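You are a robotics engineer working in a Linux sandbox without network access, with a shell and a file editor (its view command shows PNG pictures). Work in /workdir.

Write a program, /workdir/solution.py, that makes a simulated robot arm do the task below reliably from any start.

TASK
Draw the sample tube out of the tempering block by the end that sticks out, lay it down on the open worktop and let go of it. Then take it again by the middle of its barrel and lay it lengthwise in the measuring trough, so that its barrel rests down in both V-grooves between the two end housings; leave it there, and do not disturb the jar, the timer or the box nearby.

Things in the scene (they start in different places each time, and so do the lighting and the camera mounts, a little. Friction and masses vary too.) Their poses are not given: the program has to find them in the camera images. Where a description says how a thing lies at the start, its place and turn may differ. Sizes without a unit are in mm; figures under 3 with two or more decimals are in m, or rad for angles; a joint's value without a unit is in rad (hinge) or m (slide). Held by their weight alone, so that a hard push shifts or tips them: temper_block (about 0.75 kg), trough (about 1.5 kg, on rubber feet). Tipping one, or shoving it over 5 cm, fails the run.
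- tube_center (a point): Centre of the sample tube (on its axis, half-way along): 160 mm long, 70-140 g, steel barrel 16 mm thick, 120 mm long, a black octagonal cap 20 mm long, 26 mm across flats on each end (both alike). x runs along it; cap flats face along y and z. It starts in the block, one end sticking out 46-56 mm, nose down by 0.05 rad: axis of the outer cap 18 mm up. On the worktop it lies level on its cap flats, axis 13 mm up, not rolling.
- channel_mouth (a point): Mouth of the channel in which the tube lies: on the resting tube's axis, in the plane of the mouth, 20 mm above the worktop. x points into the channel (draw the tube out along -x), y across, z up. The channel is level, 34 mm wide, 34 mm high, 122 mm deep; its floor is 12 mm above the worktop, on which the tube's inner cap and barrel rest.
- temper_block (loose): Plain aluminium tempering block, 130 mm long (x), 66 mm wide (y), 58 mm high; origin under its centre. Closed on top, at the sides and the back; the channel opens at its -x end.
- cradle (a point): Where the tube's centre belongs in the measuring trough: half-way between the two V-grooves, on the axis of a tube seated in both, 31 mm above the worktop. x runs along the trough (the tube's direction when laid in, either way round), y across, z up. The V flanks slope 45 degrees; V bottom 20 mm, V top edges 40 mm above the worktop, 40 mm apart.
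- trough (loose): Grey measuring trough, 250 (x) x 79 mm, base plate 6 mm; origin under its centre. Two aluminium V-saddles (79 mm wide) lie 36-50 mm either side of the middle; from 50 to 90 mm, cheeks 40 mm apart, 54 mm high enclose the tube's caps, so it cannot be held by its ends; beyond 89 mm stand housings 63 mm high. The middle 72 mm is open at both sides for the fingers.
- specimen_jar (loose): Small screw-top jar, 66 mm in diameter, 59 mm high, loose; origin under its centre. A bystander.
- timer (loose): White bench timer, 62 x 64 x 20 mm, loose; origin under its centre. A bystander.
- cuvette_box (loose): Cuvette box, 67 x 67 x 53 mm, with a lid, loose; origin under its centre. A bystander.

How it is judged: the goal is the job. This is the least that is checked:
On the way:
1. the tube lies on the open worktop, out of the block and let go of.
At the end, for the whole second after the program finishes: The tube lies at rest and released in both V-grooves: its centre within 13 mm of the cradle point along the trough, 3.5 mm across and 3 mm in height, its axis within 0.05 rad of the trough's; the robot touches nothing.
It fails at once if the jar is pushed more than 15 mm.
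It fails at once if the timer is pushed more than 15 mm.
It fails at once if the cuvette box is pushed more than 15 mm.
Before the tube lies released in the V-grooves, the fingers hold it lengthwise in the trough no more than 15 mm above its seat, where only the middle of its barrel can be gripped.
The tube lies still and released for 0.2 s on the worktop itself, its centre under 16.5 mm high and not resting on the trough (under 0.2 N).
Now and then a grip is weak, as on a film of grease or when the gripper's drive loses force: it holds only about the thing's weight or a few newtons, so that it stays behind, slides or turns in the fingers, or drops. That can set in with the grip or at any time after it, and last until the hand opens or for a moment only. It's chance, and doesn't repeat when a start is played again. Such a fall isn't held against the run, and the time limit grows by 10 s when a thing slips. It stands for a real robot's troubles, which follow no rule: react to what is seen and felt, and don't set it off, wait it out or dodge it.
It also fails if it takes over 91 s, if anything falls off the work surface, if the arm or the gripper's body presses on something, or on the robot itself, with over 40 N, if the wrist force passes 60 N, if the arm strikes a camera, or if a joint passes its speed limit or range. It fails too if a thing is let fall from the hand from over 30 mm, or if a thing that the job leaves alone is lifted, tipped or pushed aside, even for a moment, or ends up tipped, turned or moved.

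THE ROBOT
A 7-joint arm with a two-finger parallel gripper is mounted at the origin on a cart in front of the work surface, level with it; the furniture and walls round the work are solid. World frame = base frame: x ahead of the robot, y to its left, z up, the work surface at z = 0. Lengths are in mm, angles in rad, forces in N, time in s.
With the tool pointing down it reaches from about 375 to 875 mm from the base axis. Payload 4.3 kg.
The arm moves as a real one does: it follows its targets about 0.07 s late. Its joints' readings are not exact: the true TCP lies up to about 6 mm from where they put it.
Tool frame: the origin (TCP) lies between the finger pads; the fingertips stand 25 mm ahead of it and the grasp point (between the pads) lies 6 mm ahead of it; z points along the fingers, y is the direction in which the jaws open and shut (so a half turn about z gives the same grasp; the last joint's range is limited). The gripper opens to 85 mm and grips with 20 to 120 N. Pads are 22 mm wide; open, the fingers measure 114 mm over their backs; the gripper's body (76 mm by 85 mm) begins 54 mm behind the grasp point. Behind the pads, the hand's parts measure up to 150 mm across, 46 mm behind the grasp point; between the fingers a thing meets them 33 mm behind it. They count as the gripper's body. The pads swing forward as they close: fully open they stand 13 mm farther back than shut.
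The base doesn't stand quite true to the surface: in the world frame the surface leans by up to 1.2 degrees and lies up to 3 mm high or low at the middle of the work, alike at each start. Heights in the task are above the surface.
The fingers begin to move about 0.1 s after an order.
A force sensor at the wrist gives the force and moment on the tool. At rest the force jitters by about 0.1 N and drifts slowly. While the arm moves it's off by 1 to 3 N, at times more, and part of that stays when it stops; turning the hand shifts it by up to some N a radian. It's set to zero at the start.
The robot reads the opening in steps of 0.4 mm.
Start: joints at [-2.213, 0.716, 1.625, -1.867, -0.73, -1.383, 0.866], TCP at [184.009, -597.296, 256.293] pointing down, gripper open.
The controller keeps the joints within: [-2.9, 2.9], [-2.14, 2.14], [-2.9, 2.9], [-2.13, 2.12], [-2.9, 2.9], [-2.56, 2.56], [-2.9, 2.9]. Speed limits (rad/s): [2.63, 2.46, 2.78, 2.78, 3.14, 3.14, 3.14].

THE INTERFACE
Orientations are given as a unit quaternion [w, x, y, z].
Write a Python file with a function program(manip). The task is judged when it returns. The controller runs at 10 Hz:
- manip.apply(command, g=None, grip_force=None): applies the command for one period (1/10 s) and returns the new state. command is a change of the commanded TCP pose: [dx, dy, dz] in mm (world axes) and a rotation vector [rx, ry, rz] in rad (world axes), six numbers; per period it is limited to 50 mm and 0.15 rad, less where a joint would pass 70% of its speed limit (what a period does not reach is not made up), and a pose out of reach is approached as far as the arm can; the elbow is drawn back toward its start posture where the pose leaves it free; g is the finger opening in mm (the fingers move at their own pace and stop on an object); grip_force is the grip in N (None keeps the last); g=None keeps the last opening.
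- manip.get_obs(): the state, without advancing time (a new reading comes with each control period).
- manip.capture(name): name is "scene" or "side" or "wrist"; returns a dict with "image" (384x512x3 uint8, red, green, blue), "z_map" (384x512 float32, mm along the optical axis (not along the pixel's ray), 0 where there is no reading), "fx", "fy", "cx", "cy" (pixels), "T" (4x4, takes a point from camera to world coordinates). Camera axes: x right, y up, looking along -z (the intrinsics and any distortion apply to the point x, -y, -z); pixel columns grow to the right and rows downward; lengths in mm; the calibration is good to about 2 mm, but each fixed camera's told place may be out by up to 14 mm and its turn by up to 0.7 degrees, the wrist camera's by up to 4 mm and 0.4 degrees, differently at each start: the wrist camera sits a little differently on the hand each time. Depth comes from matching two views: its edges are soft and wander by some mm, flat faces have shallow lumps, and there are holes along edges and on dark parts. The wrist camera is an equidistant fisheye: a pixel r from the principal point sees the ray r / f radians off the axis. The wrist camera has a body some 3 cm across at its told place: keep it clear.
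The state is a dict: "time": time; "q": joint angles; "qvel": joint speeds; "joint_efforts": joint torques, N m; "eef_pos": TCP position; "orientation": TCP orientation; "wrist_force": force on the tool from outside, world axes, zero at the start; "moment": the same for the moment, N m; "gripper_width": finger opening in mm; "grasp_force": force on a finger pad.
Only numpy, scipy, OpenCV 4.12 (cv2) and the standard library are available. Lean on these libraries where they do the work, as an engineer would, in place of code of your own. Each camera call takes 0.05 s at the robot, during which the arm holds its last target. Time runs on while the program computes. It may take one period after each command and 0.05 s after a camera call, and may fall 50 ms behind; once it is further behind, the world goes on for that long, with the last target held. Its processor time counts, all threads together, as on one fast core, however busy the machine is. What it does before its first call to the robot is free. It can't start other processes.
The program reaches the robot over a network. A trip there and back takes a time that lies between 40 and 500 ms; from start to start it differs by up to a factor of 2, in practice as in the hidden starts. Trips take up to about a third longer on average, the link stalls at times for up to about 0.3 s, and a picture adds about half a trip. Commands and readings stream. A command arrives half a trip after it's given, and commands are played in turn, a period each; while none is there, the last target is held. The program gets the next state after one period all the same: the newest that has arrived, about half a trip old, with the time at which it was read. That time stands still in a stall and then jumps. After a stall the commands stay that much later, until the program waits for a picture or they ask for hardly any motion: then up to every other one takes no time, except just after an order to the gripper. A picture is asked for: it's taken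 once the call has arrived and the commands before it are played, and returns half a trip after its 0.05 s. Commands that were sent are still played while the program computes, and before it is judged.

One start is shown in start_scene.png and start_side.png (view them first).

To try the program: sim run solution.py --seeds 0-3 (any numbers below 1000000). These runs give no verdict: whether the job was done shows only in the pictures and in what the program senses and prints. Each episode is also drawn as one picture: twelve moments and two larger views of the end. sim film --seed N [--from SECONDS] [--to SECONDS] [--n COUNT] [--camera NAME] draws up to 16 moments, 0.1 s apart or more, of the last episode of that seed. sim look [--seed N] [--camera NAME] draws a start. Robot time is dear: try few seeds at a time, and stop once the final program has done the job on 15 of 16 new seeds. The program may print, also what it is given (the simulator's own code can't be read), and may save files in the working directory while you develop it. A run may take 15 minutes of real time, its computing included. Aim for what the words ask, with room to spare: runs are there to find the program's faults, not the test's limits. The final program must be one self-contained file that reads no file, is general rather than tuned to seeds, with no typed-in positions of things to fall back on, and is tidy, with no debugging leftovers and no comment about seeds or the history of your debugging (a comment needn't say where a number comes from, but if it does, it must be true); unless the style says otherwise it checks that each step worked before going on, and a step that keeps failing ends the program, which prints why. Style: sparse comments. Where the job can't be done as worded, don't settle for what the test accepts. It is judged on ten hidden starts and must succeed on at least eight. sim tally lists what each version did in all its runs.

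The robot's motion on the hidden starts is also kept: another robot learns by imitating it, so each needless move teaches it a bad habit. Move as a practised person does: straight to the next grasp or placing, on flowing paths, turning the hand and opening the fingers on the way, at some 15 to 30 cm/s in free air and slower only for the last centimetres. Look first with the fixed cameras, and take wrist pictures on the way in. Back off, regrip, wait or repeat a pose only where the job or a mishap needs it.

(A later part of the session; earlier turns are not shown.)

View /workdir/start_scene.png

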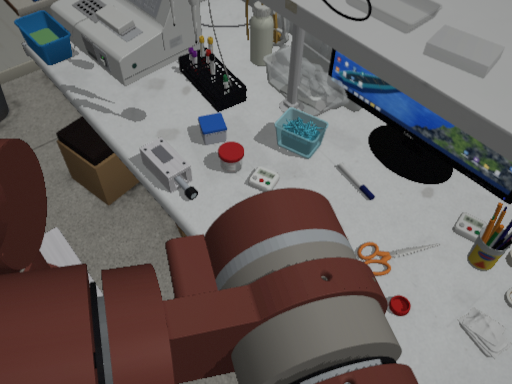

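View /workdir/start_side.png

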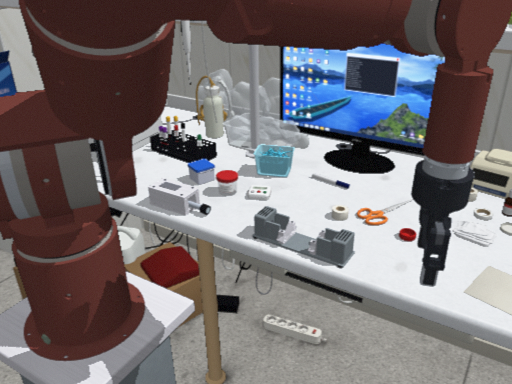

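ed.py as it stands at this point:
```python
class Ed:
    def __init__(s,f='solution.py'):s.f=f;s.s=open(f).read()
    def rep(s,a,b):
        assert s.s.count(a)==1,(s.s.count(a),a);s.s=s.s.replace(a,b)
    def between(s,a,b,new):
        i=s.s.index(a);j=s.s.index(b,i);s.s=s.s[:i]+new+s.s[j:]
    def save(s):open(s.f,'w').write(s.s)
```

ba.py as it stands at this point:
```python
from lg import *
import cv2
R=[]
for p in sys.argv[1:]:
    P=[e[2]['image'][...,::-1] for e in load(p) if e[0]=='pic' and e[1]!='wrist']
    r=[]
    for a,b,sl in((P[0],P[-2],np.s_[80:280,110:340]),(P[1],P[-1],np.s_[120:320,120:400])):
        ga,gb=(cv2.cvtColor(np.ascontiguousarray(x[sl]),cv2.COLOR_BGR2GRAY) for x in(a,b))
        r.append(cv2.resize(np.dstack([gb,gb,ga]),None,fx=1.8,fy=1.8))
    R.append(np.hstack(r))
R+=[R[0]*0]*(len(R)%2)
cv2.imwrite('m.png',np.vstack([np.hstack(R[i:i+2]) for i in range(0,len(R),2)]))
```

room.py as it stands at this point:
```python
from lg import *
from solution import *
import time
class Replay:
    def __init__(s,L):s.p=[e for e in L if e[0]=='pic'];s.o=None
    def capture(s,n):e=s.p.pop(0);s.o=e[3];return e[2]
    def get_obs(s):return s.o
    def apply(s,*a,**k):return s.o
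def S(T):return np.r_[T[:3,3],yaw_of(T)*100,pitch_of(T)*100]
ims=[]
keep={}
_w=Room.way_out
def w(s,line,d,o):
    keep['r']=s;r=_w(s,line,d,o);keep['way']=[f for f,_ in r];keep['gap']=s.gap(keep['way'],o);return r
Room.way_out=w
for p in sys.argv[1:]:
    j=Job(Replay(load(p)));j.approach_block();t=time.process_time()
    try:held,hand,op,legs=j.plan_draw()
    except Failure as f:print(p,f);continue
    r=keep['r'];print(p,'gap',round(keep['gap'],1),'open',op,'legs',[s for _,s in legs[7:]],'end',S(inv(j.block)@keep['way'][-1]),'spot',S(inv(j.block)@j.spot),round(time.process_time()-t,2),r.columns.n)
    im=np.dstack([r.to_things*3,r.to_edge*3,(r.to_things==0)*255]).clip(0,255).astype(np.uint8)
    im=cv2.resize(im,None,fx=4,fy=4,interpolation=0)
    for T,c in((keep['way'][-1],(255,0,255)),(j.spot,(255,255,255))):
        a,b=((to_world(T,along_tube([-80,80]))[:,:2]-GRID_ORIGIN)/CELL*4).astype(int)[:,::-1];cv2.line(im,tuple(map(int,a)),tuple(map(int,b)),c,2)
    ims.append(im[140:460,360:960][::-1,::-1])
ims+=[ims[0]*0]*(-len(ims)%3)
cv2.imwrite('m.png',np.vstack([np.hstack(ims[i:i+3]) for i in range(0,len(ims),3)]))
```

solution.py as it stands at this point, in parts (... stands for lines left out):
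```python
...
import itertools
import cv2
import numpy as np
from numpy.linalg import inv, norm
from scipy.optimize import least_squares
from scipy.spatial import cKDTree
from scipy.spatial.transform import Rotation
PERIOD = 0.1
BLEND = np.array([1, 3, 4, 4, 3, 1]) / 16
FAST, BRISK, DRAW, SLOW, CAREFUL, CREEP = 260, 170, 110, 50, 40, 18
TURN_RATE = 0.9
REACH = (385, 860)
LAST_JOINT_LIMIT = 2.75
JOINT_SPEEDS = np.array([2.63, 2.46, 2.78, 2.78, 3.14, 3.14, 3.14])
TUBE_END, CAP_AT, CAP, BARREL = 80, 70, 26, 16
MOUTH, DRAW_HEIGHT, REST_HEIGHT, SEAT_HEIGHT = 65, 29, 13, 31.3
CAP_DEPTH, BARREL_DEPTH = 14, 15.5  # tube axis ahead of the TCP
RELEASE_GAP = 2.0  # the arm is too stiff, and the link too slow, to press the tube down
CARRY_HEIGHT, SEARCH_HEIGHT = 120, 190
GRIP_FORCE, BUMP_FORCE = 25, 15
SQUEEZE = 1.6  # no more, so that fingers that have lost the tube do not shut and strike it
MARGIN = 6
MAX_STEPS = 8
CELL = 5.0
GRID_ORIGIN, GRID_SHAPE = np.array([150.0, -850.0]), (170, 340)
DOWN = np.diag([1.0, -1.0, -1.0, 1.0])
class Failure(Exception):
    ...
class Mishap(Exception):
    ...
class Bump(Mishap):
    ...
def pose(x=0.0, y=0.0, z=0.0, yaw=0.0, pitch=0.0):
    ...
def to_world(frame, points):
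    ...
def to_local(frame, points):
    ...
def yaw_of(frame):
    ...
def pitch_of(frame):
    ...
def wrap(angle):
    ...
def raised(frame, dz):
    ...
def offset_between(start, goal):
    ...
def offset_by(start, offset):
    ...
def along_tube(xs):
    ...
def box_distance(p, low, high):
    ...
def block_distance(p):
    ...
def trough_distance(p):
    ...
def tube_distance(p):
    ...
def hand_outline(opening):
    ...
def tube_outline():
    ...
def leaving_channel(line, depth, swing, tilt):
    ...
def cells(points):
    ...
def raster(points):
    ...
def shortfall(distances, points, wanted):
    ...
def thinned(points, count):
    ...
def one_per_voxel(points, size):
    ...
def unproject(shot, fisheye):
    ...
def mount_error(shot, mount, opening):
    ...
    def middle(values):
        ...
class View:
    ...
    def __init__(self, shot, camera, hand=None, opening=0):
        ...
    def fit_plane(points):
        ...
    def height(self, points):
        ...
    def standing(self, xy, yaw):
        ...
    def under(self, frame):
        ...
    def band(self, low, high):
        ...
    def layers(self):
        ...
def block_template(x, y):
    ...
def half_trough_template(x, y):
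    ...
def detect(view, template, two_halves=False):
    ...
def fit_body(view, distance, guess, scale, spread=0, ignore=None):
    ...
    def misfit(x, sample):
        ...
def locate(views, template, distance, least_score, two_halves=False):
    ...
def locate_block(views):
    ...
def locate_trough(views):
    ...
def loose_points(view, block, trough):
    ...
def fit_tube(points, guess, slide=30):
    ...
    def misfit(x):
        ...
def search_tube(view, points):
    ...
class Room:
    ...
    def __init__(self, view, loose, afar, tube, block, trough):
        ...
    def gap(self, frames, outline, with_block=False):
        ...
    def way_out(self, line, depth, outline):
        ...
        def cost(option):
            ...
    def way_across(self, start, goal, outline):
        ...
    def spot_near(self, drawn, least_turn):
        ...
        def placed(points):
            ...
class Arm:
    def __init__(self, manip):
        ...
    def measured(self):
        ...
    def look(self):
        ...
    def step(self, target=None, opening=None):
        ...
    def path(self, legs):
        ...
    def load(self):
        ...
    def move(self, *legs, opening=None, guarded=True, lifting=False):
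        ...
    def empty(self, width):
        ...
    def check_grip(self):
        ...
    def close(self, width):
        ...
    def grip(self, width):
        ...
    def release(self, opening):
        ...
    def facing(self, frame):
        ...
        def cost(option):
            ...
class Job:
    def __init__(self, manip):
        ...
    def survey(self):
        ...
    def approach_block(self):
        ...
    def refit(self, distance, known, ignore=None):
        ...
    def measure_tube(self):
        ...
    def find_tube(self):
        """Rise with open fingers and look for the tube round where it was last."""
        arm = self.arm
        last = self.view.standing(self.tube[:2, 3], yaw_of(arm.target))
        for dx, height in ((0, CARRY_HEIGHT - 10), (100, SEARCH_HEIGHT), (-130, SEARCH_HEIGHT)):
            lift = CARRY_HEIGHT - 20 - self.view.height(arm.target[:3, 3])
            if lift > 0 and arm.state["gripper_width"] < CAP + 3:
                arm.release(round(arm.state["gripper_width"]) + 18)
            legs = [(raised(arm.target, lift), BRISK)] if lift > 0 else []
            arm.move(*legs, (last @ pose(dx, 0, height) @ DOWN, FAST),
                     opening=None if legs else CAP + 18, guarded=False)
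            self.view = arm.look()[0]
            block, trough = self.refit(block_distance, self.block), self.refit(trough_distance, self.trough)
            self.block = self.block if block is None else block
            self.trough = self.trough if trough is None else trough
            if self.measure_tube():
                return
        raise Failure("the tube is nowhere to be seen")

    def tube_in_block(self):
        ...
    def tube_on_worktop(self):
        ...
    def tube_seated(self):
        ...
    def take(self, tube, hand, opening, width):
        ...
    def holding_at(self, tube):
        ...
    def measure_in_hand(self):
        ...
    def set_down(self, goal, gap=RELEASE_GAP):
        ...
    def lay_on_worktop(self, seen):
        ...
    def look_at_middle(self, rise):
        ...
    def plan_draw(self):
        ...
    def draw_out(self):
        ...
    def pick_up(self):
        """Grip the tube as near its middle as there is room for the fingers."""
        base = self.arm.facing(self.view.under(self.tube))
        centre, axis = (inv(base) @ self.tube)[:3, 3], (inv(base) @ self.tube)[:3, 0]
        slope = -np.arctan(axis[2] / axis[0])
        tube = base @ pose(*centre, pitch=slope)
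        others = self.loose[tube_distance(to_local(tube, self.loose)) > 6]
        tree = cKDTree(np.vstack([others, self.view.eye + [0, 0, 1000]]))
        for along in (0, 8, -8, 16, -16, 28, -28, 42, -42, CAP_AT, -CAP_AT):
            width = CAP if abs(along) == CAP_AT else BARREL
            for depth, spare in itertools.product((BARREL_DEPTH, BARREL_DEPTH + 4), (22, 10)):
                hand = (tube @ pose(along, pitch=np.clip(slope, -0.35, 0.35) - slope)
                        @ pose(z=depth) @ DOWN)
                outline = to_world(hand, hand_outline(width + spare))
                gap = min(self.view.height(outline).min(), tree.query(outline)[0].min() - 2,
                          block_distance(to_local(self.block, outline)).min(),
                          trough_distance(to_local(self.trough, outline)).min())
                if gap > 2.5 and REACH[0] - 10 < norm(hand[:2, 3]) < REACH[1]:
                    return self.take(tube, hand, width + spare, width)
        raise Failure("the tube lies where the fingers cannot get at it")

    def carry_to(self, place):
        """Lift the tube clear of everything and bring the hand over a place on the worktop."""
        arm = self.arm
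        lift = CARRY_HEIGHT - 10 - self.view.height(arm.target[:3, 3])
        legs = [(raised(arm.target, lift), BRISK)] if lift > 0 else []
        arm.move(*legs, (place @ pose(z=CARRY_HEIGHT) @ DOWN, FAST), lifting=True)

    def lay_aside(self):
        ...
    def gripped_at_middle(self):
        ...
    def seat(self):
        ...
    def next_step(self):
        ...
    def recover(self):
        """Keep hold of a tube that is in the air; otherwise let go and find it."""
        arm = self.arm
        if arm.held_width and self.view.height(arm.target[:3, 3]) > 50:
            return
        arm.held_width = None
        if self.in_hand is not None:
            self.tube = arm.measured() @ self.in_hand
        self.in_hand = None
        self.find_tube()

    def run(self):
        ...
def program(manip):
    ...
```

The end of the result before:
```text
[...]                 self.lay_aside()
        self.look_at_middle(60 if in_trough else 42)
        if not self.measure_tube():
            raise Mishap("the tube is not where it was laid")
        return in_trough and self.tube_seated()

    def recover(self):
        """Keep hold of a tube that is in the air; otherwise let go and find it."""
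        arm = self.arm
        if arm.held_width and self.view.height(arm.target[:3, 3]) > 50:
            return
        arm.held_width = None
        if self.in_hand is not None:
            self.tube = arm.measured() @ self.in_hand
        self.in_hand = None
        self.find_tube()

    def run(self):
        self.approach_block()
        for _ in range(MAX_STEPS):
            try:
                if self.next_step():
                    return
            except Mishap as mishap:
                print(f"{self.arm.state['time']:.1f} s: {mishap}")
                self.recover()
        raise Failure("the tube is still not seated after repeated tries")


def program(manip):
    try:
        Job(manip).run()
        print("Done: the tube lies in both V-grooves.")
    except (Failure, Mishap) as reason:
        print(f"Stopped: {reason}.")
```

```bash
cd /workdir; python - <<'E'
from ed import Ed
import numpy as np
from scipy.spatial import cKDTree
t=cKDTree(np.empty((0,3)));print(t.query(np.zeros((2,3)))[0],t.query_ball_point(np.empty((0,3)),6,return_length=True))
e=Ed()
e.rep("""        others = self.loose[tube_distance(to_local(tube, self.loose)) > 6]
        tree = cKDTree(np.vstack([others, self.view.eye + [0, 0, 1000]]))
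""","""        others = cKDTree(self.loose[tube_distance(to_local(tube, self.loose)) > 6])
""")
e.rep("tree.query(outline)[0].min() - 2","others.query(outline)[0].min() - 2")
e.rep("""        if arm.held_width and self.view.height(arm.target[:3, 3]) > 50:
            return
        arm.held_width = None
        if self.in_hand is not None:
            self.tube = arm.measured() @ self.in_hand
        self.in_hand = None
""","""        if self.in_hand is not None:
            self.tube = arm.measured() @ self.in_hand
        if arm.held_width and self.view.height(arm.target[:3, 3]) > 50 and not self.tube_in_block():
            return
        arm.held_width = self.in_hand = None
""")
e.save()
E
(cat solution.py devtail.py inject.py askew.py; echo "PLAN=[(2,10,3),(3,14,3)];ASK=[]") > dev.py; sim run dev.py --seeds 8-9;  python ba.py $(ls -tr runs | tail -2 | sed 's/r_//;s/.pkl//')
```

View /workdir/m.png

```text
[inf inf] []
seed 8: ran (36.21 s, 1.32 s of it while the program computed)
  peaks (forces smoothed over 0.04 s; joint_speed as a share of its limit): {'wrist_N': 10.93, 'joint_speed': 0.44}
  printed:
    3254
    6.4 tube True lvl [21.2  4.6] blk [33.1  0.4 21.2 -1.6  4.6] trough [ 414.2   68.3   21.2 -289.2    4.6] spot None
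    6.4 block [ 464.   180.1   -1.6 -145.7   -0.9] trough [ 473.1 -272.5    2.8  141.9    1.1] mount [  76.6    5.1 -117. ]
    6.5 plan open 44 legs 8 [50, 110, 110, 110, 110, 110, 110, 110] [241.  -0.  43.  -0.  -0.]
    8.8 grip 25.2 25.7 err [-0.   1.5  0.  -0.   0. ] [0.1 0.4 1. ]
    11.4 inhand True [-69.7  -0.1 -14.8   0.1   0.1] [  0.3  -0.  -14.8]
    13.0 spot [171.   0.   0.   0.  -0.] [ 483.5   10.2   -0.1 -145.7   -0.9]
    14.8 tube True lvl [13.  -0.1] blk [170.7   0.5  13.3   0.4  -0.2] trough [ 281.4   32.1   13.3 -287.2   -0.2] spot [-0.3  0.5 13.3  0.4 -0.2]
    16.6 grip 15.0 24.2 err [ 0.2  0.3 -0.2 -0.  -0. ] [-0.8  0.6 10.8]
    16.6 picked [  0.   -0.  -15.5  -0.   -0. ] hand pitch -0.01
    18.1 s: the tube slipped out of the fingers
    19.7 refit None
    19.7 refit [ 471.7 -271.2    3.2 -172.2   -1.2]
    20.0 tube True lvl [12.9 -0.1] blk [222.8  -9.4  13.1 -10.8  -0.2] trough [-227.5  -26.3   12.9   15.8   -0.1] spot [ 51.8  -9.4  13.1 -10.8  -0.2]
    22.1 grip 15.0 24.2 err [ 0.1  0.6 -0.3  0.  -0. ] [-0.8  1.1 10.9]
    22.1 picked [ -8.    0.  -15.5  -0.    0. ] hand pitch -0.01
    23.9 s: the tube slipped out of the fingers
    25.4 refit None
    25.4 refit [ 470.9 -272.6    3.1 -172.2   -1.4]
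    25.7 tube True lvl [ 50.9 -42. ] blk [408.4 -39.4  51.  288.5 -41.7] trough [ -41.9   -6.1   50.9 -313.3  -42. ] spot [237.4 -39.4  51.  288.5 -41.7]
    28.0 grip 15.0 21.3 err [ 0.3  0.4  0.2 -0.  -0.1] [-0.4  0.1  0. ]
    28.0 picked [ -8.    0.  -18.9  -0.    7. ] hand pitch 0.34
    29.9 inhand True [ -8.3   0.  -21.   -0.1   6.7] [ 61.6  -0.1 -25.7]
    30.0 refit [ 470.5 -272.8    2.5 -172.3   -1.5]
    33.6 tube True lvl [31.7 -0.1] blk [452.  -45.5  31.5 -26.6  -0.4] trough [ 1.5 -0.1 31.8  0.  -0.1] spot [281.  -45.6  31.5 -26.6  -0.4]
    Done: the tube lies in both V-grooves.
seed 9: ran (34.28 s, 1.6 s of it while the program computed)
  peaks (forces smoothed over 0.04 s; joint_speed as a share of its limit): {'wrist_N': 10.86, 'joint_speed': 0.34}
  printed:
    3253
    5.8 tube True lvl [21.4  5.4] blk [34.2 -1.6 21.4 -0.2  5.4] trough [ 462.4   82.5   21.4 -277.7    5.4] spot None
    5.8 block [ 483.8  182.7   -1.7 -145.9   -1.4] trough [ 448.9 -319.7    6.   131.5    1.6] mount [  75.6    2.1 -116.8]
    6.0 plan open 39 legs 8 [50, 40, 40, 40, 40, 40, 40, 110] [239.9 -22.2  43.  -11.9  -0. ]
    8.0 grip 25.2 25.8 err [ 0.2  0.6 -0.2 -0.  -0. ] [ 0.2 -0.2  0.9]
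    12.6 inhand True [-70.3  -0.5 -15.5   0.8  -0.9] [ -0.3   0.1 -14.9]
    14.0 spot [171. -20.   0.   0.  -0.] [ 483.    10.5    0.9 -145.9   -1.4]
    15.5 tube True lvl [12.9 -0. ] blk [170.4 -19.8  12.6   0.4  -0.1] trough [ 328.8   50.6   12.6 -277.    -0.1] spot [-0.6  0.2 12.6  0.4 -0.1]
    17.3 grip 15.0 24.2 err [ 0.2  0.3 -0.2 -0.  -0. ] [-0.4 -0.3 10.6]
    17.3 picked [ -0.    0.  -15.5   0.   -0. ] hand pitch -0.01
    18.6 s: the tube slipped out of the fingers
    19.7 refit None
    19.7 refit None
    19.9 tube True lvl [12.9  0.2] blk [230.8 -37.1  12.4 310.1   0.3] trough [-266.3  -45.    12.4 -281.5    0.3] spot [ 59.8 -17.1  12.4 310.1   0.3]
    21.9 grip 15.0 24.2 err [ 0.2 -0.3 -1.  -0.  -0. ] [-1.4  0.7  9.5]
    21.9 picked [ -0.    0.  -15.5   0.   -0. ] hand pitch -0.02
    23.6 s: the tube slipped out of the fingers
    25.0 refit None
    25.0 refit [ 441.3 -320.5    5.3 -183.6   -2. ]
    25.3 tube True lvl [71.3  0.1] blk [392.6 -69.4  70.1 287.8   0.4] trough [-105.9  -11.    71.3 -302.8    0.1] spot [221.6 -49.4  70.1 287.8   0.4]
    27.2 grip 15.0 22.4 err [ 0.   0.7 -0.2  0.  -0. ] [ 0.4 -0.6  3.9]
    27.2 picked [  0.   -0.  -19.5   0.    0. ] hand pitch -0.02
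    28.7 inhand True [ -1.4   0.  -20.4  -0.3  -0.1] [ 68.6  -0.2 -20.4]
    28.7 refit [ 440.5 -321.2    4.3 -183.6   -2.2]
    32.2 tube True lvl [31.7 -0.1] blk [ 498.2 -100.1   29.8  -37.6   -0.6] trough [ 2.7 -0.2 31.6  0.1 -0. ] spot [327.2 -80.2  29.8 -37.6  -0.6]
    Done: the tube lies in both V-grooves.
seed 8 drawn, picture: /workdir/pics/film_29_8.png
seed 9 drawn, picture: /workdir/pics/film_29_9.png
2 run
```

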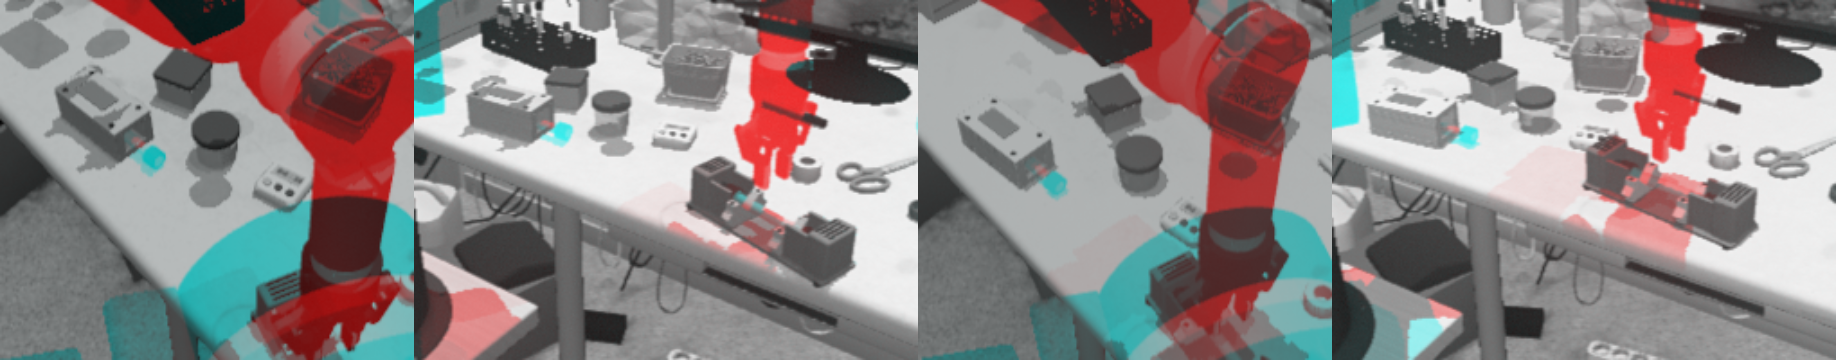

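```bash
cd /workdir; python - <<'E'
from ed import Ed
e=Ed()
e.between("        for dx, height in ((0, CARRY","            self.view = arm.look()[0]",'''        by_trough = norm(last[:2, 3] - self.trough[:2, 3]) < 230  # it may lie on top of it
        first = SEARCH_HEIGHT - 30 if by_trough else CARRY_HEIGHT - 10
        for dx, height in ((0, first), (100, SEARCH_HEIGHT), (-130, SEARCH_HEIGHT)):
            lift = first - 10 - self.view.height(arm.target[:3, 3])
            if arm.state["gripper_width"] < CAP + 3:
                arm.release(round(arm.state["gripper_width"]) + 18)
            legs = [(raised(arm.target, lift), BRISK)] if lift > 0 else []
            arm.move(*legs, (last @ pose(dx, 0, height) @ DOWN, FAST), guarded=False)
''')
e.rep("legs = [(raised(arm.target, lift), BRISK)] if lift > 0 else []\n        arm.move(*legs, (place","legs = [(raised(arm.target, max(lift, 55)), BRISK)] if lift > 0 else []\n        arm.move(*legs, (place")
e.save()
E
awk 'length>115' solution.py; sed -n '380,590p' solution.py; sim run solution.py --seeds 100-103; sim film --seed 100 --n 2 --camera side
```

```text
    """Look for the tube anywhere among the points, trying slender lines of them first."""
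    p = one_per_voxel(points, 4)
    if len(p) < 20:
        return None
    rng, tree, lines = np.random.default_rng(0), cKDTree(p), []
    for a in p[rng.integers(len(p), size=500)]:
        near = p[tree.query_ball_point(a, 150)] - a
        ends = near[(norm(near, axis=1) > 20) & (norm(near, axis=1) < 70)]
        if len(ends):
            axis = ends[rng.integers(len(ends))]
            axis = axis / norm(axis)
            along = near @ axis
            off = norm(near - np.outer(along, axis), axis=1)
            core = off < 12
            around = (off > 18) & (off < 30) & (along > along[core].min()) & (along < along[core].max())
            lines.append((core.sum() - 1.5 * around.sum(), a + near[core]))
    best, most, tried = None, 0, []
    for _, members in sorted(lines, key=lambda line: -line[0]):
        centre = members.mean(axis=0)
        if len(members) < 12 or any(norm(centre - other) < 15 for other in tried):
            continue
        tried.append(centre)
        axis = np.linalg.svd(members - centre, full_matrices=False)[2][0]
        guess = pose(*(centre - [0, 0, 7]), np.arctan2(axis[1], axis[0]), -np.arcsin(axis[2]))
        tube, support = fit_tube(points, guess, slide=70)
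        if support > most and view.height(to_world(tube, along_tube([-CAP_AT, CAP_AT]))).min() > 9:
            best, most = tube, support
        if len(tried) == 8:
            break
    return best


class Room:
    """The free space in front of the block."""

    def __init__(self, view, loose, afar, tube, block, trough):
        self.block, self.trough = block, trough
        far_worktop, far_things = afar
        apart = np.minimum(tube_distance(to_local(tube, loose)), block_distance(to_local(block, loose)))
        things = one_per_voxel(loose[apart > 9], 2)
        things = things[cKDTree(things).query_ball_point(things, 6, return_length=True) > 8]
        heights = view.height(things)
        self.columns = cKDTree(np.vstack([things[heights > drop] - [0, 0, drop] for drop in range(0, 100, 4)]),
                               balanced_tree=False, compact_nodes=False)

        centres = (np.stack(np.indices(GRID_SHAPE), axis=-1) + 0.5) * CELL + GRID_ORIGIN
        low = np.dstack([centres, np.zeros(GRID_SHAPE)])
        solid = ((raster(things) > 0) | (block_distance(to_local(block, low)) < 0)
                 | (trough_distance(to_local(trough, low)) < 4))
        in_view = cv2.dilate(raster(view.points[view.band(-4, 100)]), None)
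        solid |= (raster(far_things) > in_view) & (block_distance(to_local(block, low)) > 60)
        below, rise = view.heights < -10, view.height(view.eye)
        beyond_edge = view.eye + (view.points[below] - view.eye) * (rise / (rise - view.heights[below, None]))
        known = raster(np.vstack([view.points[view.band(-4, 100)], far_worktop]))
        known = cv2.morphologyEx(known, cv2.MORPH_CLOSE, np.ones((5, 5), np.uint8)) > 0
        self.to_things, self.to_edge = (CELL * cv2.distanceTransform(free.astype(np.uint8), cv2.DIST_L2, 5)
                                        for free in (~solid, (known | solid) & (raster(beyond_edge) == 0)))

    def gap(self, frames, outline, with_block=False):
        """The least distance to anything of an outline placed at each of the frames."""
        points = np.vstack([to_world(frame, outline) for frame in frames])
        return min(self.columns.query(points, distance_upper_bound=20)[0].min() - 1.5,
                   trough_distance(to_local(self.trough, points)).min() - 4,
                   block_distance(to_local(self.block, points)).min() if with_block else np.inf)

    def way_out(self, line, depth, outline):
        """The tube's legs on the straightest way out that keeps the margin, or else most of it."""
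        shares = (0, 0.4, 0.7, 1, 1.2)
        options = itertools.product(shares + tuple(-s for s in shares[1:]), shares, (26, 16, 8))

        def cost(option):
            swing, tilt, clear = option
            end = to_world(leaving_channel(line, -clear, swing, tilt), along_tube([CAP_AT]))
            return abs(swing) + 1.2 * tilt - clear / 50 + shortfall(self.to_edge, end, 45) / 60

        most, best = -np.inf, None
        for swing, tilt, clear in sorted(options, key=cost):
            way = [leaving_channel(line, d, swing, tilt) for d in (70, 50, 35, 20, 0, -clear)
                   if d < depth - 15 or d < 0]
            gap = self.gap(way, outline)
            if gap > most + 0.5:
                speeds = [CAREFUL if swing or tilt else DRAW] * len(way)
                speeds[-1] = speeds[-1] if clear > 20 else CAREFUL
                most, best = gap, list(zip(way, speeds))
            if gap >= MARGIN:
                break
        if most < 1:
            raise Failure("there is no room to draw the tube out without touching something")
        return best

    def way_across(self, start, goal, outline):
        """The tube's legs to over its place: low if there is room, or else over everything."""
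        x, y, _ = to_local(start, goal[:3, 3])
        for corners in ([], [start @ pose(0, y)], [start @ pose(x)]):
            stops = [start] + corners + [goal]
            sweep = [offset_by(a, s * offset_between(a, b)) for a, b in zip(stops, stops[1:])
                     for s in np.linspace(0, 1, 13)[1:]]
            if self.gap(sweep, outline, with_block=True) > MARGIN:
                return [(frame, SLOW if corners else DRAW) for frame in stops[1:]]
        return [(raised(start, 70), DRAW), (raised(goal, 75), BRISK), (goal, DRAW)]

    def spot_near(self, drawn, least_turn):
        """The nearest place to a drawn tube's with room for the tube and both grips."""
        axis = along_tube(np.linspace(-CAP_AT, CAP_AT, 9))
        fingers = np.array([(x, y, 0.0) for x in (0, CAP_AT / 2, CAP_AT) for y in (-33, 33)])
        turns = np.arange(max(-10, np.ceil(least_turn / 0.15)), 11) * 0.15
        shifts = np.stack(np.meshgrid(np.arange(-30, 251, 10), np.arange(-160, 161, 10), turns), -1).reshape(-1, 3)
        dx, dy, turn = shifts.T[..., None]

        def placed(points):
            x = dx + np.cos(turn) * points[:, 0] - np.sin(turn) * points[:, 1]
            y = dy + np.sin(turn) * points[:, 0] + np.cos(turn) * points[:, 1]
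            return to_world(drawn, np.stack([x, y, 0 * x], axis=-1))

        axis, fingers = placed(axis), placed(fingers)
        crowded = np.maximum(shortfall(self.to_things, axis, 30), shortfall(self.to_things, fingers, 25))
        outlying = np.maximum(shortfall(self.to_edge, axis, 45),
                              REACH[0] + 15 - norm(axis[:, 4:, :2], axis=-1).min(axis=1))
        cost = 30 * crowded + 8 * outlying + norm(shifts[:, :2], axis=1) + 120 * np.abs(shifts[:, 2])
        cost[(crowded > 1) | (outlying > 15)] = np.inf
        if np.isinf(cost.min()):
            raise Failure("there is no open place on the worktop to lay the tube")
        x, y, yaw = shifts[cost.argmin()]
        return drawn @ pose(x, y, 0, yaw)


# Robot

class Arm:
    def __init__(self, manip):
        self.manip = manip
        shot = manip.capture("wrist")
        self.state = manip.get_obs()
        self.target = self.measured()
        told = inv(self.target) @ shot["T"]
        self.camera_to_hand = inv(told)
        self.mount = pose(*-mount_error(shot, told, self.state["gripper_width"])) @ told
        self.held_width, self.gripped_at, self.strained = None, None, False
        self.idle_force = self.state["wrist_force"]

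    def measured(self):
        frame = pose(*self.state["eef_pos"])
        frame[:3, :3] = Rotation.from_quat(np.roll(self.state["orientation"], -1)).as_matrix()
        return frame

    def look(self):
        shot = self.manip.capture("wrist")
        self.state = self.manip.get_obs()
        hand = shot["T"] @ self.camera_to_hand
        if self.strained or norm(hand[:3, 3] - self.target[:3, 3]) > 9:
            # The controller may have cut a command short: take up the pose it really holds.
            for _ in range(5):
                self.step()
            self.target, self.strained = self.measured(), False
        if not self.held_width:
            self.idle_force = self.state["wrist_force"]
        self.check_grip()
        return View(shot, hand @ self.mount, hand, self.state["gripper_width"]), hand

    def step(self, target=None, opening=None):
        target = self.target if target is None else target
        self.state = self.manip.apply(offset_between(self.target, target), g=opening, grip_force=GRIP_FORCE)
        self.target = target
        self.strained |= (np.abs(self.state["qvel"]) > 0.63 * JOINT_SPEEDS).any()

    def path(self, legs):
        """Poses, one a period, along straight (pose, speed) legs with the corners blended."""
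        knots = np.array([np.zeros(6)] + [offset_between(self.target, goal) for goal, _ in legs])
        spans = [max(norm(d[:3]) / speed, norm(d[3:]) / TURN_RATE, 1e-3)
                 for d, (_, speed) in zip(np.diff(knots, axis=0), legs)]
        times = np.r_[0, np.cumsum(spans)]
        ticks = np.linspace(0, times[-1], int(np.ceil(times[-1] / PERIOD)) + 1)
        offsets = [np.cumsum(np.convolve(np.diff(np.interp(ticks, times, k)), BLEND)) for k in knots.T]
        return [offset_by(self.target, offset) for offset in np.transpose(offsets)]

    def load(self):
        return self.state["wrist_force"] - self.idle_force

    def move(self, *legs, opening=None, guarded=True, lifting=False):
        """Follow the legs, stopping if the tube is lost or the hand meets something."""
        limit = BUMP_FORCE + norm(self.load())
        for frame in self.path(legs):
            self.step(frame, opening)
            self.check_grip()
            if lifting and frame[2, 3] < self.gripped_at + 15 and self.state["grasp_force"] < GRIP_FORCE / 2:
                self.held_width = None
                raise Mishap("the grip has gone too weak to lift the tube")
            if guarded and norm(self.load()) > limit:
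                self.step(pose(*(4 * self.load() / norm(self.load()))) @ self.measured())
                raise Bump("the hand met something")

    def empty(self, width):
        return self.state["grasp_force"] < 0.3 and self.state["gripper_width"] < width - SQUEEZE / 2

    def check_grip(self):
        if self.held_width and self.empty(self.held_width):
            self.held_width = None
            raise Mishap("the tube slipped out of the fingers")

    def close(self, width):
        """Close on a part of this width; returns the force on the pads."""
        for i in range(25):
            before = self.state
            # The pads swing forward as they close: rise a little so as not to press.
            self.step(raised(self.target, 0.2 * (i < 4)), width - SQUEEZE)
            now = self.state["gripper_width"]
            if (self.state["time"] > before["time"] and now < width + 3
                    and (abs(now - before["gripper_width"]) < 0.2
                         or self.state["grasp_force"] > 0.75 * GRIP_FORCE)):
                if self.empty(width):
                    break
seed 100: ran (22.94 s, 0.82 s of it while the program computed)
  peaks (forces smoothed over 0.04 s; joint_speed as a share of its limit): {'wrist_N': 11.15, 'joint_speed': 0.48}
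  printed:
    Done: the tube lies in both V-grooves.
seed 101: ran (24.54 s, 1.88 s of it while the program computed)
  peaks (forces smoothed over 0.04 s; joint_speed as a share of its limit): {'wrist_N': 8.48, 'joint_speed': 0.33}
  printed:
    Done: the tube lies in both V-grooves.
seed 102: ran (22.55 s, 0.87 s of it while the program computed)
  peaks (forces smoothed over 0.04 s; joint_speed as a share of its limit): {'wrist_N': 9.71, 'joint_speed': 0.53}
  printed:
    Done: the tube lies in both V-grooves.
seed 103: ran (29.46 s, 2.65 s of it while the program computed)
  peaks (forces smoothed over 0.04 s; joint_speed as a share of its limit): {'wrist_N': 9.3, 'joint_speed': 0.42}
  printed:
    Done: the tube lies in both V-grooves.
seed 100 drawn, picture: /workdir/pics/film_33_100.png
seed 101 drawn, picture: /workdir/pics/film_33_101.png
seed 102 drawn, picture: /workdir/pics/film_33_102.png
seed 103 drawn, picture: /workdir/pics/film_33_103.png
4 run
picture: /workdir/pics/part_4_100.png
```

View /workdir/pics/film_33_103.png

View /workdir/pics/part_4_100.png

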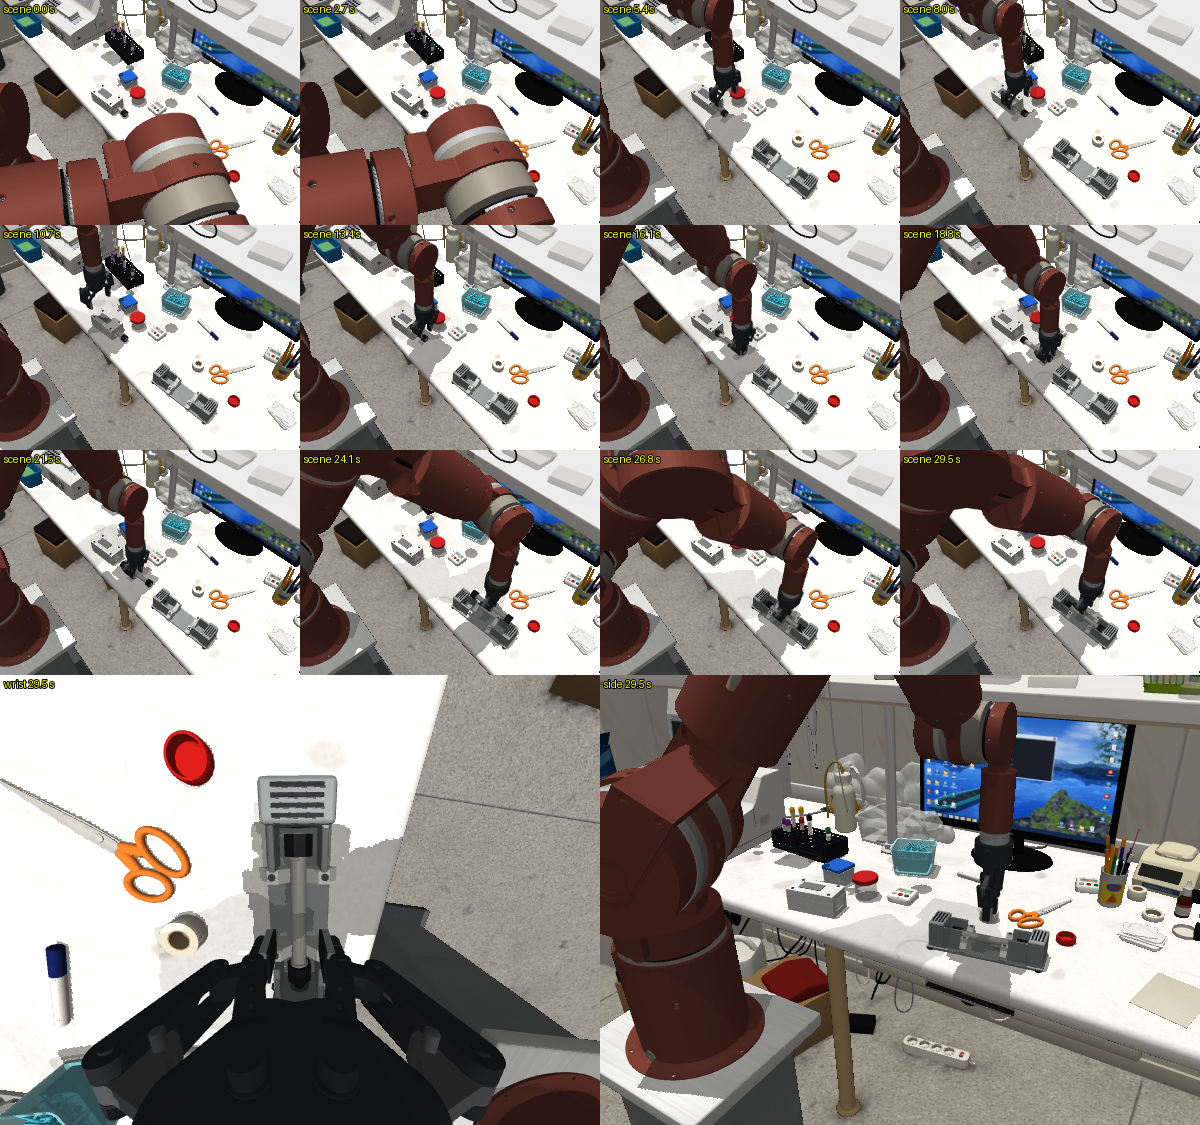

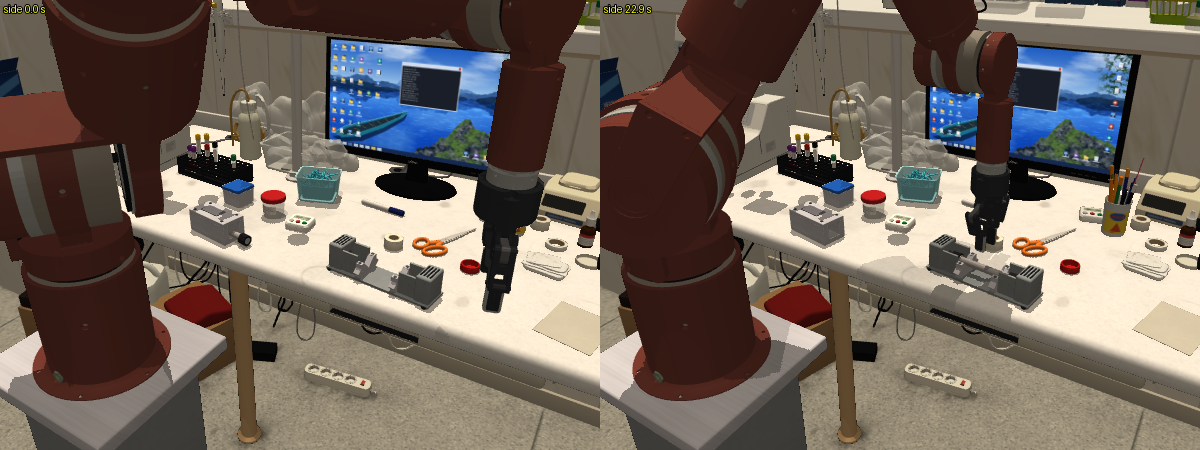

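```bash
cd /workdir; cat solution.py devtail.py > dev.py; cat >> dev.py <<'E'
def program(m):
    SPY[0]=Spy(m);print(os.getpid());Job(SPY[0]).approach_block()
E
sim run dev.py --seeds 103; sim run dev.py --seeds 101; cat > ft.py <<'E'
exec(open('room.py').read().split('for p in sys.argv')[0])
import solution
_f=solution.fit_tube
class Stop(Exception):pass
def f(points,guess,slide=30):
    t,s=_f(points,guess,slide);p=to_local(t,points);g=tube_distance(p);a=abs(p[abs(g)<1.5,0])
    print(run,S(inv(guess)@t),s,'cap',(a>60).sum(),'barrel',(a<57).sum(),'ratio',round(len(a)/(g<7).sum(),2), 'cap near',((g<7)&(abs(p[:,0])>60)).sum());raise Stop
solution.fit_tube=f
ims=[]
for run in sys.argv[1:]:
    j=Job(Replay(load(run)))
    try:j.approach_block()
    except Stop:pass
    c=[e for e in load(run) if e[0]=='pic'][3][2];z=c['z_map'][150:300,190:330];h=cv2.applyColorMap(np.clip((z-200)*2.5,0,255).astype(np.uint8),cv2.COLORMAP_TURBO);h[z==0]=0
    ims.append(cv2.resize(np.vstack([c['image'][150:300,190:330,::-1],h]),None,fx=3,fy=3,interpolation=0))
cv2.imwrite('m.png',np.hstack(ims[:4]))
E
python ft.py $(ls -t runs | head -12 | sed 's/r_//;s/.pkl//')
```

View /workdir/m.png

```text
seed 103: ran (6.52 s, 0.38 s of it while the program computed)
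  peaks (forces smoothed over 0.04 s; joint_speed as a share of its limit): {'wrist_N': 0.94, 'joint_speed': 0.42}
  printed:
    3424
    5.1 tube True lvl [21.3  5.1] blk [32.8  1.3 21.3  0.6  5.1] trough [410.  -38.3  21.3 312.7   5.1] spot None
    5.1 block [ 464.5   96.8    0.1 -143.9   -0.8] trough [ 494.3 -346.6    4.2  172.3    0.8] mount [  77.1    1.9 -118.1]
seed 103 drawn, picture: /workdir/pics/film_34_103.png
1 run
seed 101: ran (7.18 s, 0.32 s of it while the program computed)
  peaks (forces smoothed over 0.04 s; joint_speed as a share of its limit): {'wrist_N': 0.99, 'joint_speed': 0.33}
  printed:
    3443
    5.8 tube True lvl [21.2  5.5] blk [38.4 -1.9 21.2  0.4  5.5] trough [488.  -75.4  21.2 307.3   5.5] spot None
    5.8 block [ 488.8  193.3   -1.3 -153.3   -0.8] trough [ 467.3 -338.4    3.2  168.1    0.7] mount [  77.2    3.4 -116.5]
seed 101 drawn, picture: /workdir/pics/film_35_101.png
1 run
3443 [ 2.5 -1.9 -0.2  0.4  0.5] 743 cap 348 barrel 384 ratio 0.98 cap near 356
3424 [-3.2  1.3 -0.4  0.6  0.1] 697 cap 363 barrel 326 ratio 0.98 cap near 369
3254 [-2.9  0.4 -0.5 -1.6 -0.4] 657 cap 349 barrel 303 ratio 0.97 cap near 357
3253 [-1.8 -1.6 -0.2 -0.2  0.4] 693 cap 347 barrel 332 ratio 0.97 cap near 360
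3179 [-0.9  0.4 -0.3 -0.1  0. ] 686 cap 346 barrel 331 ratio 0.98 cap near 351
3160 [ 2.6 -1.5 -0.  -0.1  0.4] 728 cap 337 barrel 382 ratio 0.97 cap near 347
3029 [-0.8  1.2 -0.1 -0.9  0.4] 695 cap 348 barrel 334 ratio 0.96 cap near 363
3006 [ 0.6 -0.4 -0.1 -1.1  0.4] 745 cap 372 barrel 364 ratio 0.98 cap near 379
2986 [ 0.5 -2.1  0.   0.6  0.7] 670 cap 286 barrel 365 ratio 0.97 cap near 299
2967 [ 2.7 -1.6 -0.3  0.9 -0.1] 709 cap 333 barrel 365 ratio 0.98 cap near 337
1960 [ 2.1 -1.4  0.1 -0.3  0.6] 727 cap 302 barrel 405 ratio 0.97 cap near 311
1891 [-4.8 -0.8 -0.4  0.8 -0.4] 638 cap 344 barrel 273 ratio 0.97 cap near 351
```

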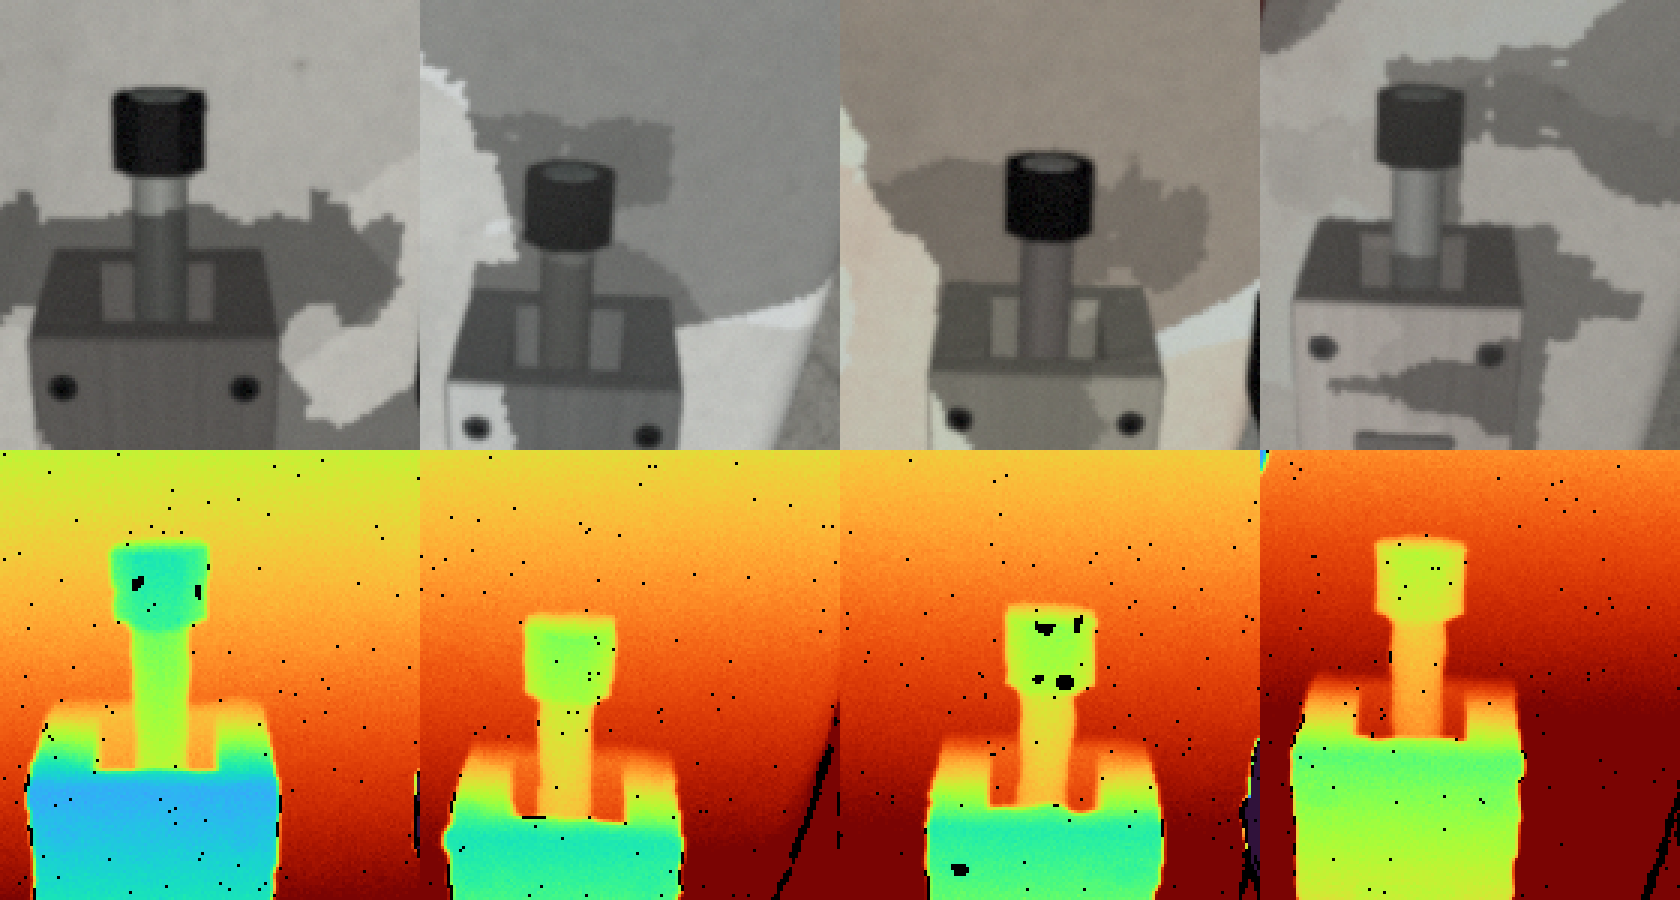

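```bash
cd /workdir; cat > mc.py <<'E'
exec(open('room.py').read().split('for p in sys.argv')[0])
import copy
cv2.setNumThreads(1)
rng=np.random.default_rng(1)
for run in sys.argv[2:]:
    j=Job(Replay(load(run)));coarse=j.block;j.approach_block();bad=[];E=[];Q=[]
    for k in range(int(sys.argv[1])):
        v=copy.copy(j.view);m=rng.random(len(v.points))>.01
        v.points,v.heights,v.grey,v.smooth=v.points[m],v.heights[m],v.grey[m],v.smooth[m]
        g=(coarse if k%2 else j.block)@pose(*rng.uniform(-1,1,2)*(3 if k%2 else 25),0,rng.uniform(-.05,.05))
        B,q=fit_body(v,block_distance,g,.8,32);e=S(inv(j.block)@B)[[0,1,3]]
        if abs(e).max()>1.5:bad.append(np.r_[e,q*100].round())
        else:E.append(e);Q.append(q)
    print(run,'coarse err',S(inv(j.block)@coarse)[[0,1,3]],'sd',np.std(E,0).round(2).tolist(),round(min(Q),2),len(bad),bad[:4])
E
export OMP_NUM_THREADS=1 OPENBLAS_NUM_THREADS=1; python mc.py 100 3424 3443 3254 & python mc.py 100 3253 3179 3160 & python mc.py 100 3006 2986 & wait
```

```text
3006 coarse err [ 5.4 -9.5  0.4] sd [0.01, 0.09, 0.06] 0.94 14 [array([46.,  2., 33., 66.]), array([44.,  1., 35., 66.]), array([46.,  2., 35., 66.]), array([44.,  1., 37., 65.])]
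2986 coarse err [-21.8 -17.4  -2.8] sd [0.02, 0.13, 0.1] 0.87 0 []
3253 coarse err [-13.1 -10.6   2.4] sd [0.02, 0.14, 0.12] 0.89 10 [array([43.,  4., 23., 67.]), array([31.,  3., 17., 73.]), array([42.,  4., 23., 68.]), array([42.,  4., 22., 68.])]
3179 coarse err [ -4.2 -16.1   0.8] sd [0.01, 0.08, 0.06] 0.92 12 [array([ 45.,  -3., -30.,  69.]), array([48.,  4., 17., 73.]), array([ 46.,  -4., -32.,  67.]), array([ 46.,  -4., -31.,  69.])]
3160 coarse err [-7.1 -9.  -2.5] sd [0.02, 0.1, 0.1] 0.88 9 [array([ 35.,  -0., -34.,  68.]), array([45.,  3., 30., 67.]), array([36.,  1., 24., 70.]), array([50.,  4., 29., 66.])]
3424 coarse err [  5.5 -10.    4.6] sd [0.01, 0.14, 0.07] 0.92 15 [array([ 44.,  -3., -27.,  69.]), array([ 43.,  -3., -31.,  67.]), array([ 43.,  -2., -30.,  70.]), array([58.,  5., 24., 69.])]
3443 coarse err [-15.2  -3.7  -0.9] sd [0.02, 0.13, 0.09] 0.89 11 [array([50.,  5., 21., 71.]), array([44.,  4., 22., 69.]), array([50.,  5., 24., 68.]), array([50.,  4., 22., 71.])]
3254 coarse err [ 3.1 10.8  1.4] sd [0.02, 0.1, 0.08] 0.91 14 [array([ 45.,  -4., -18.,  70.]), array([ 43.,  -3., -32.,  69.]), array([43.,  3., 34., 66.]), array([ 44.,  -4., -27.,  69.])]
```

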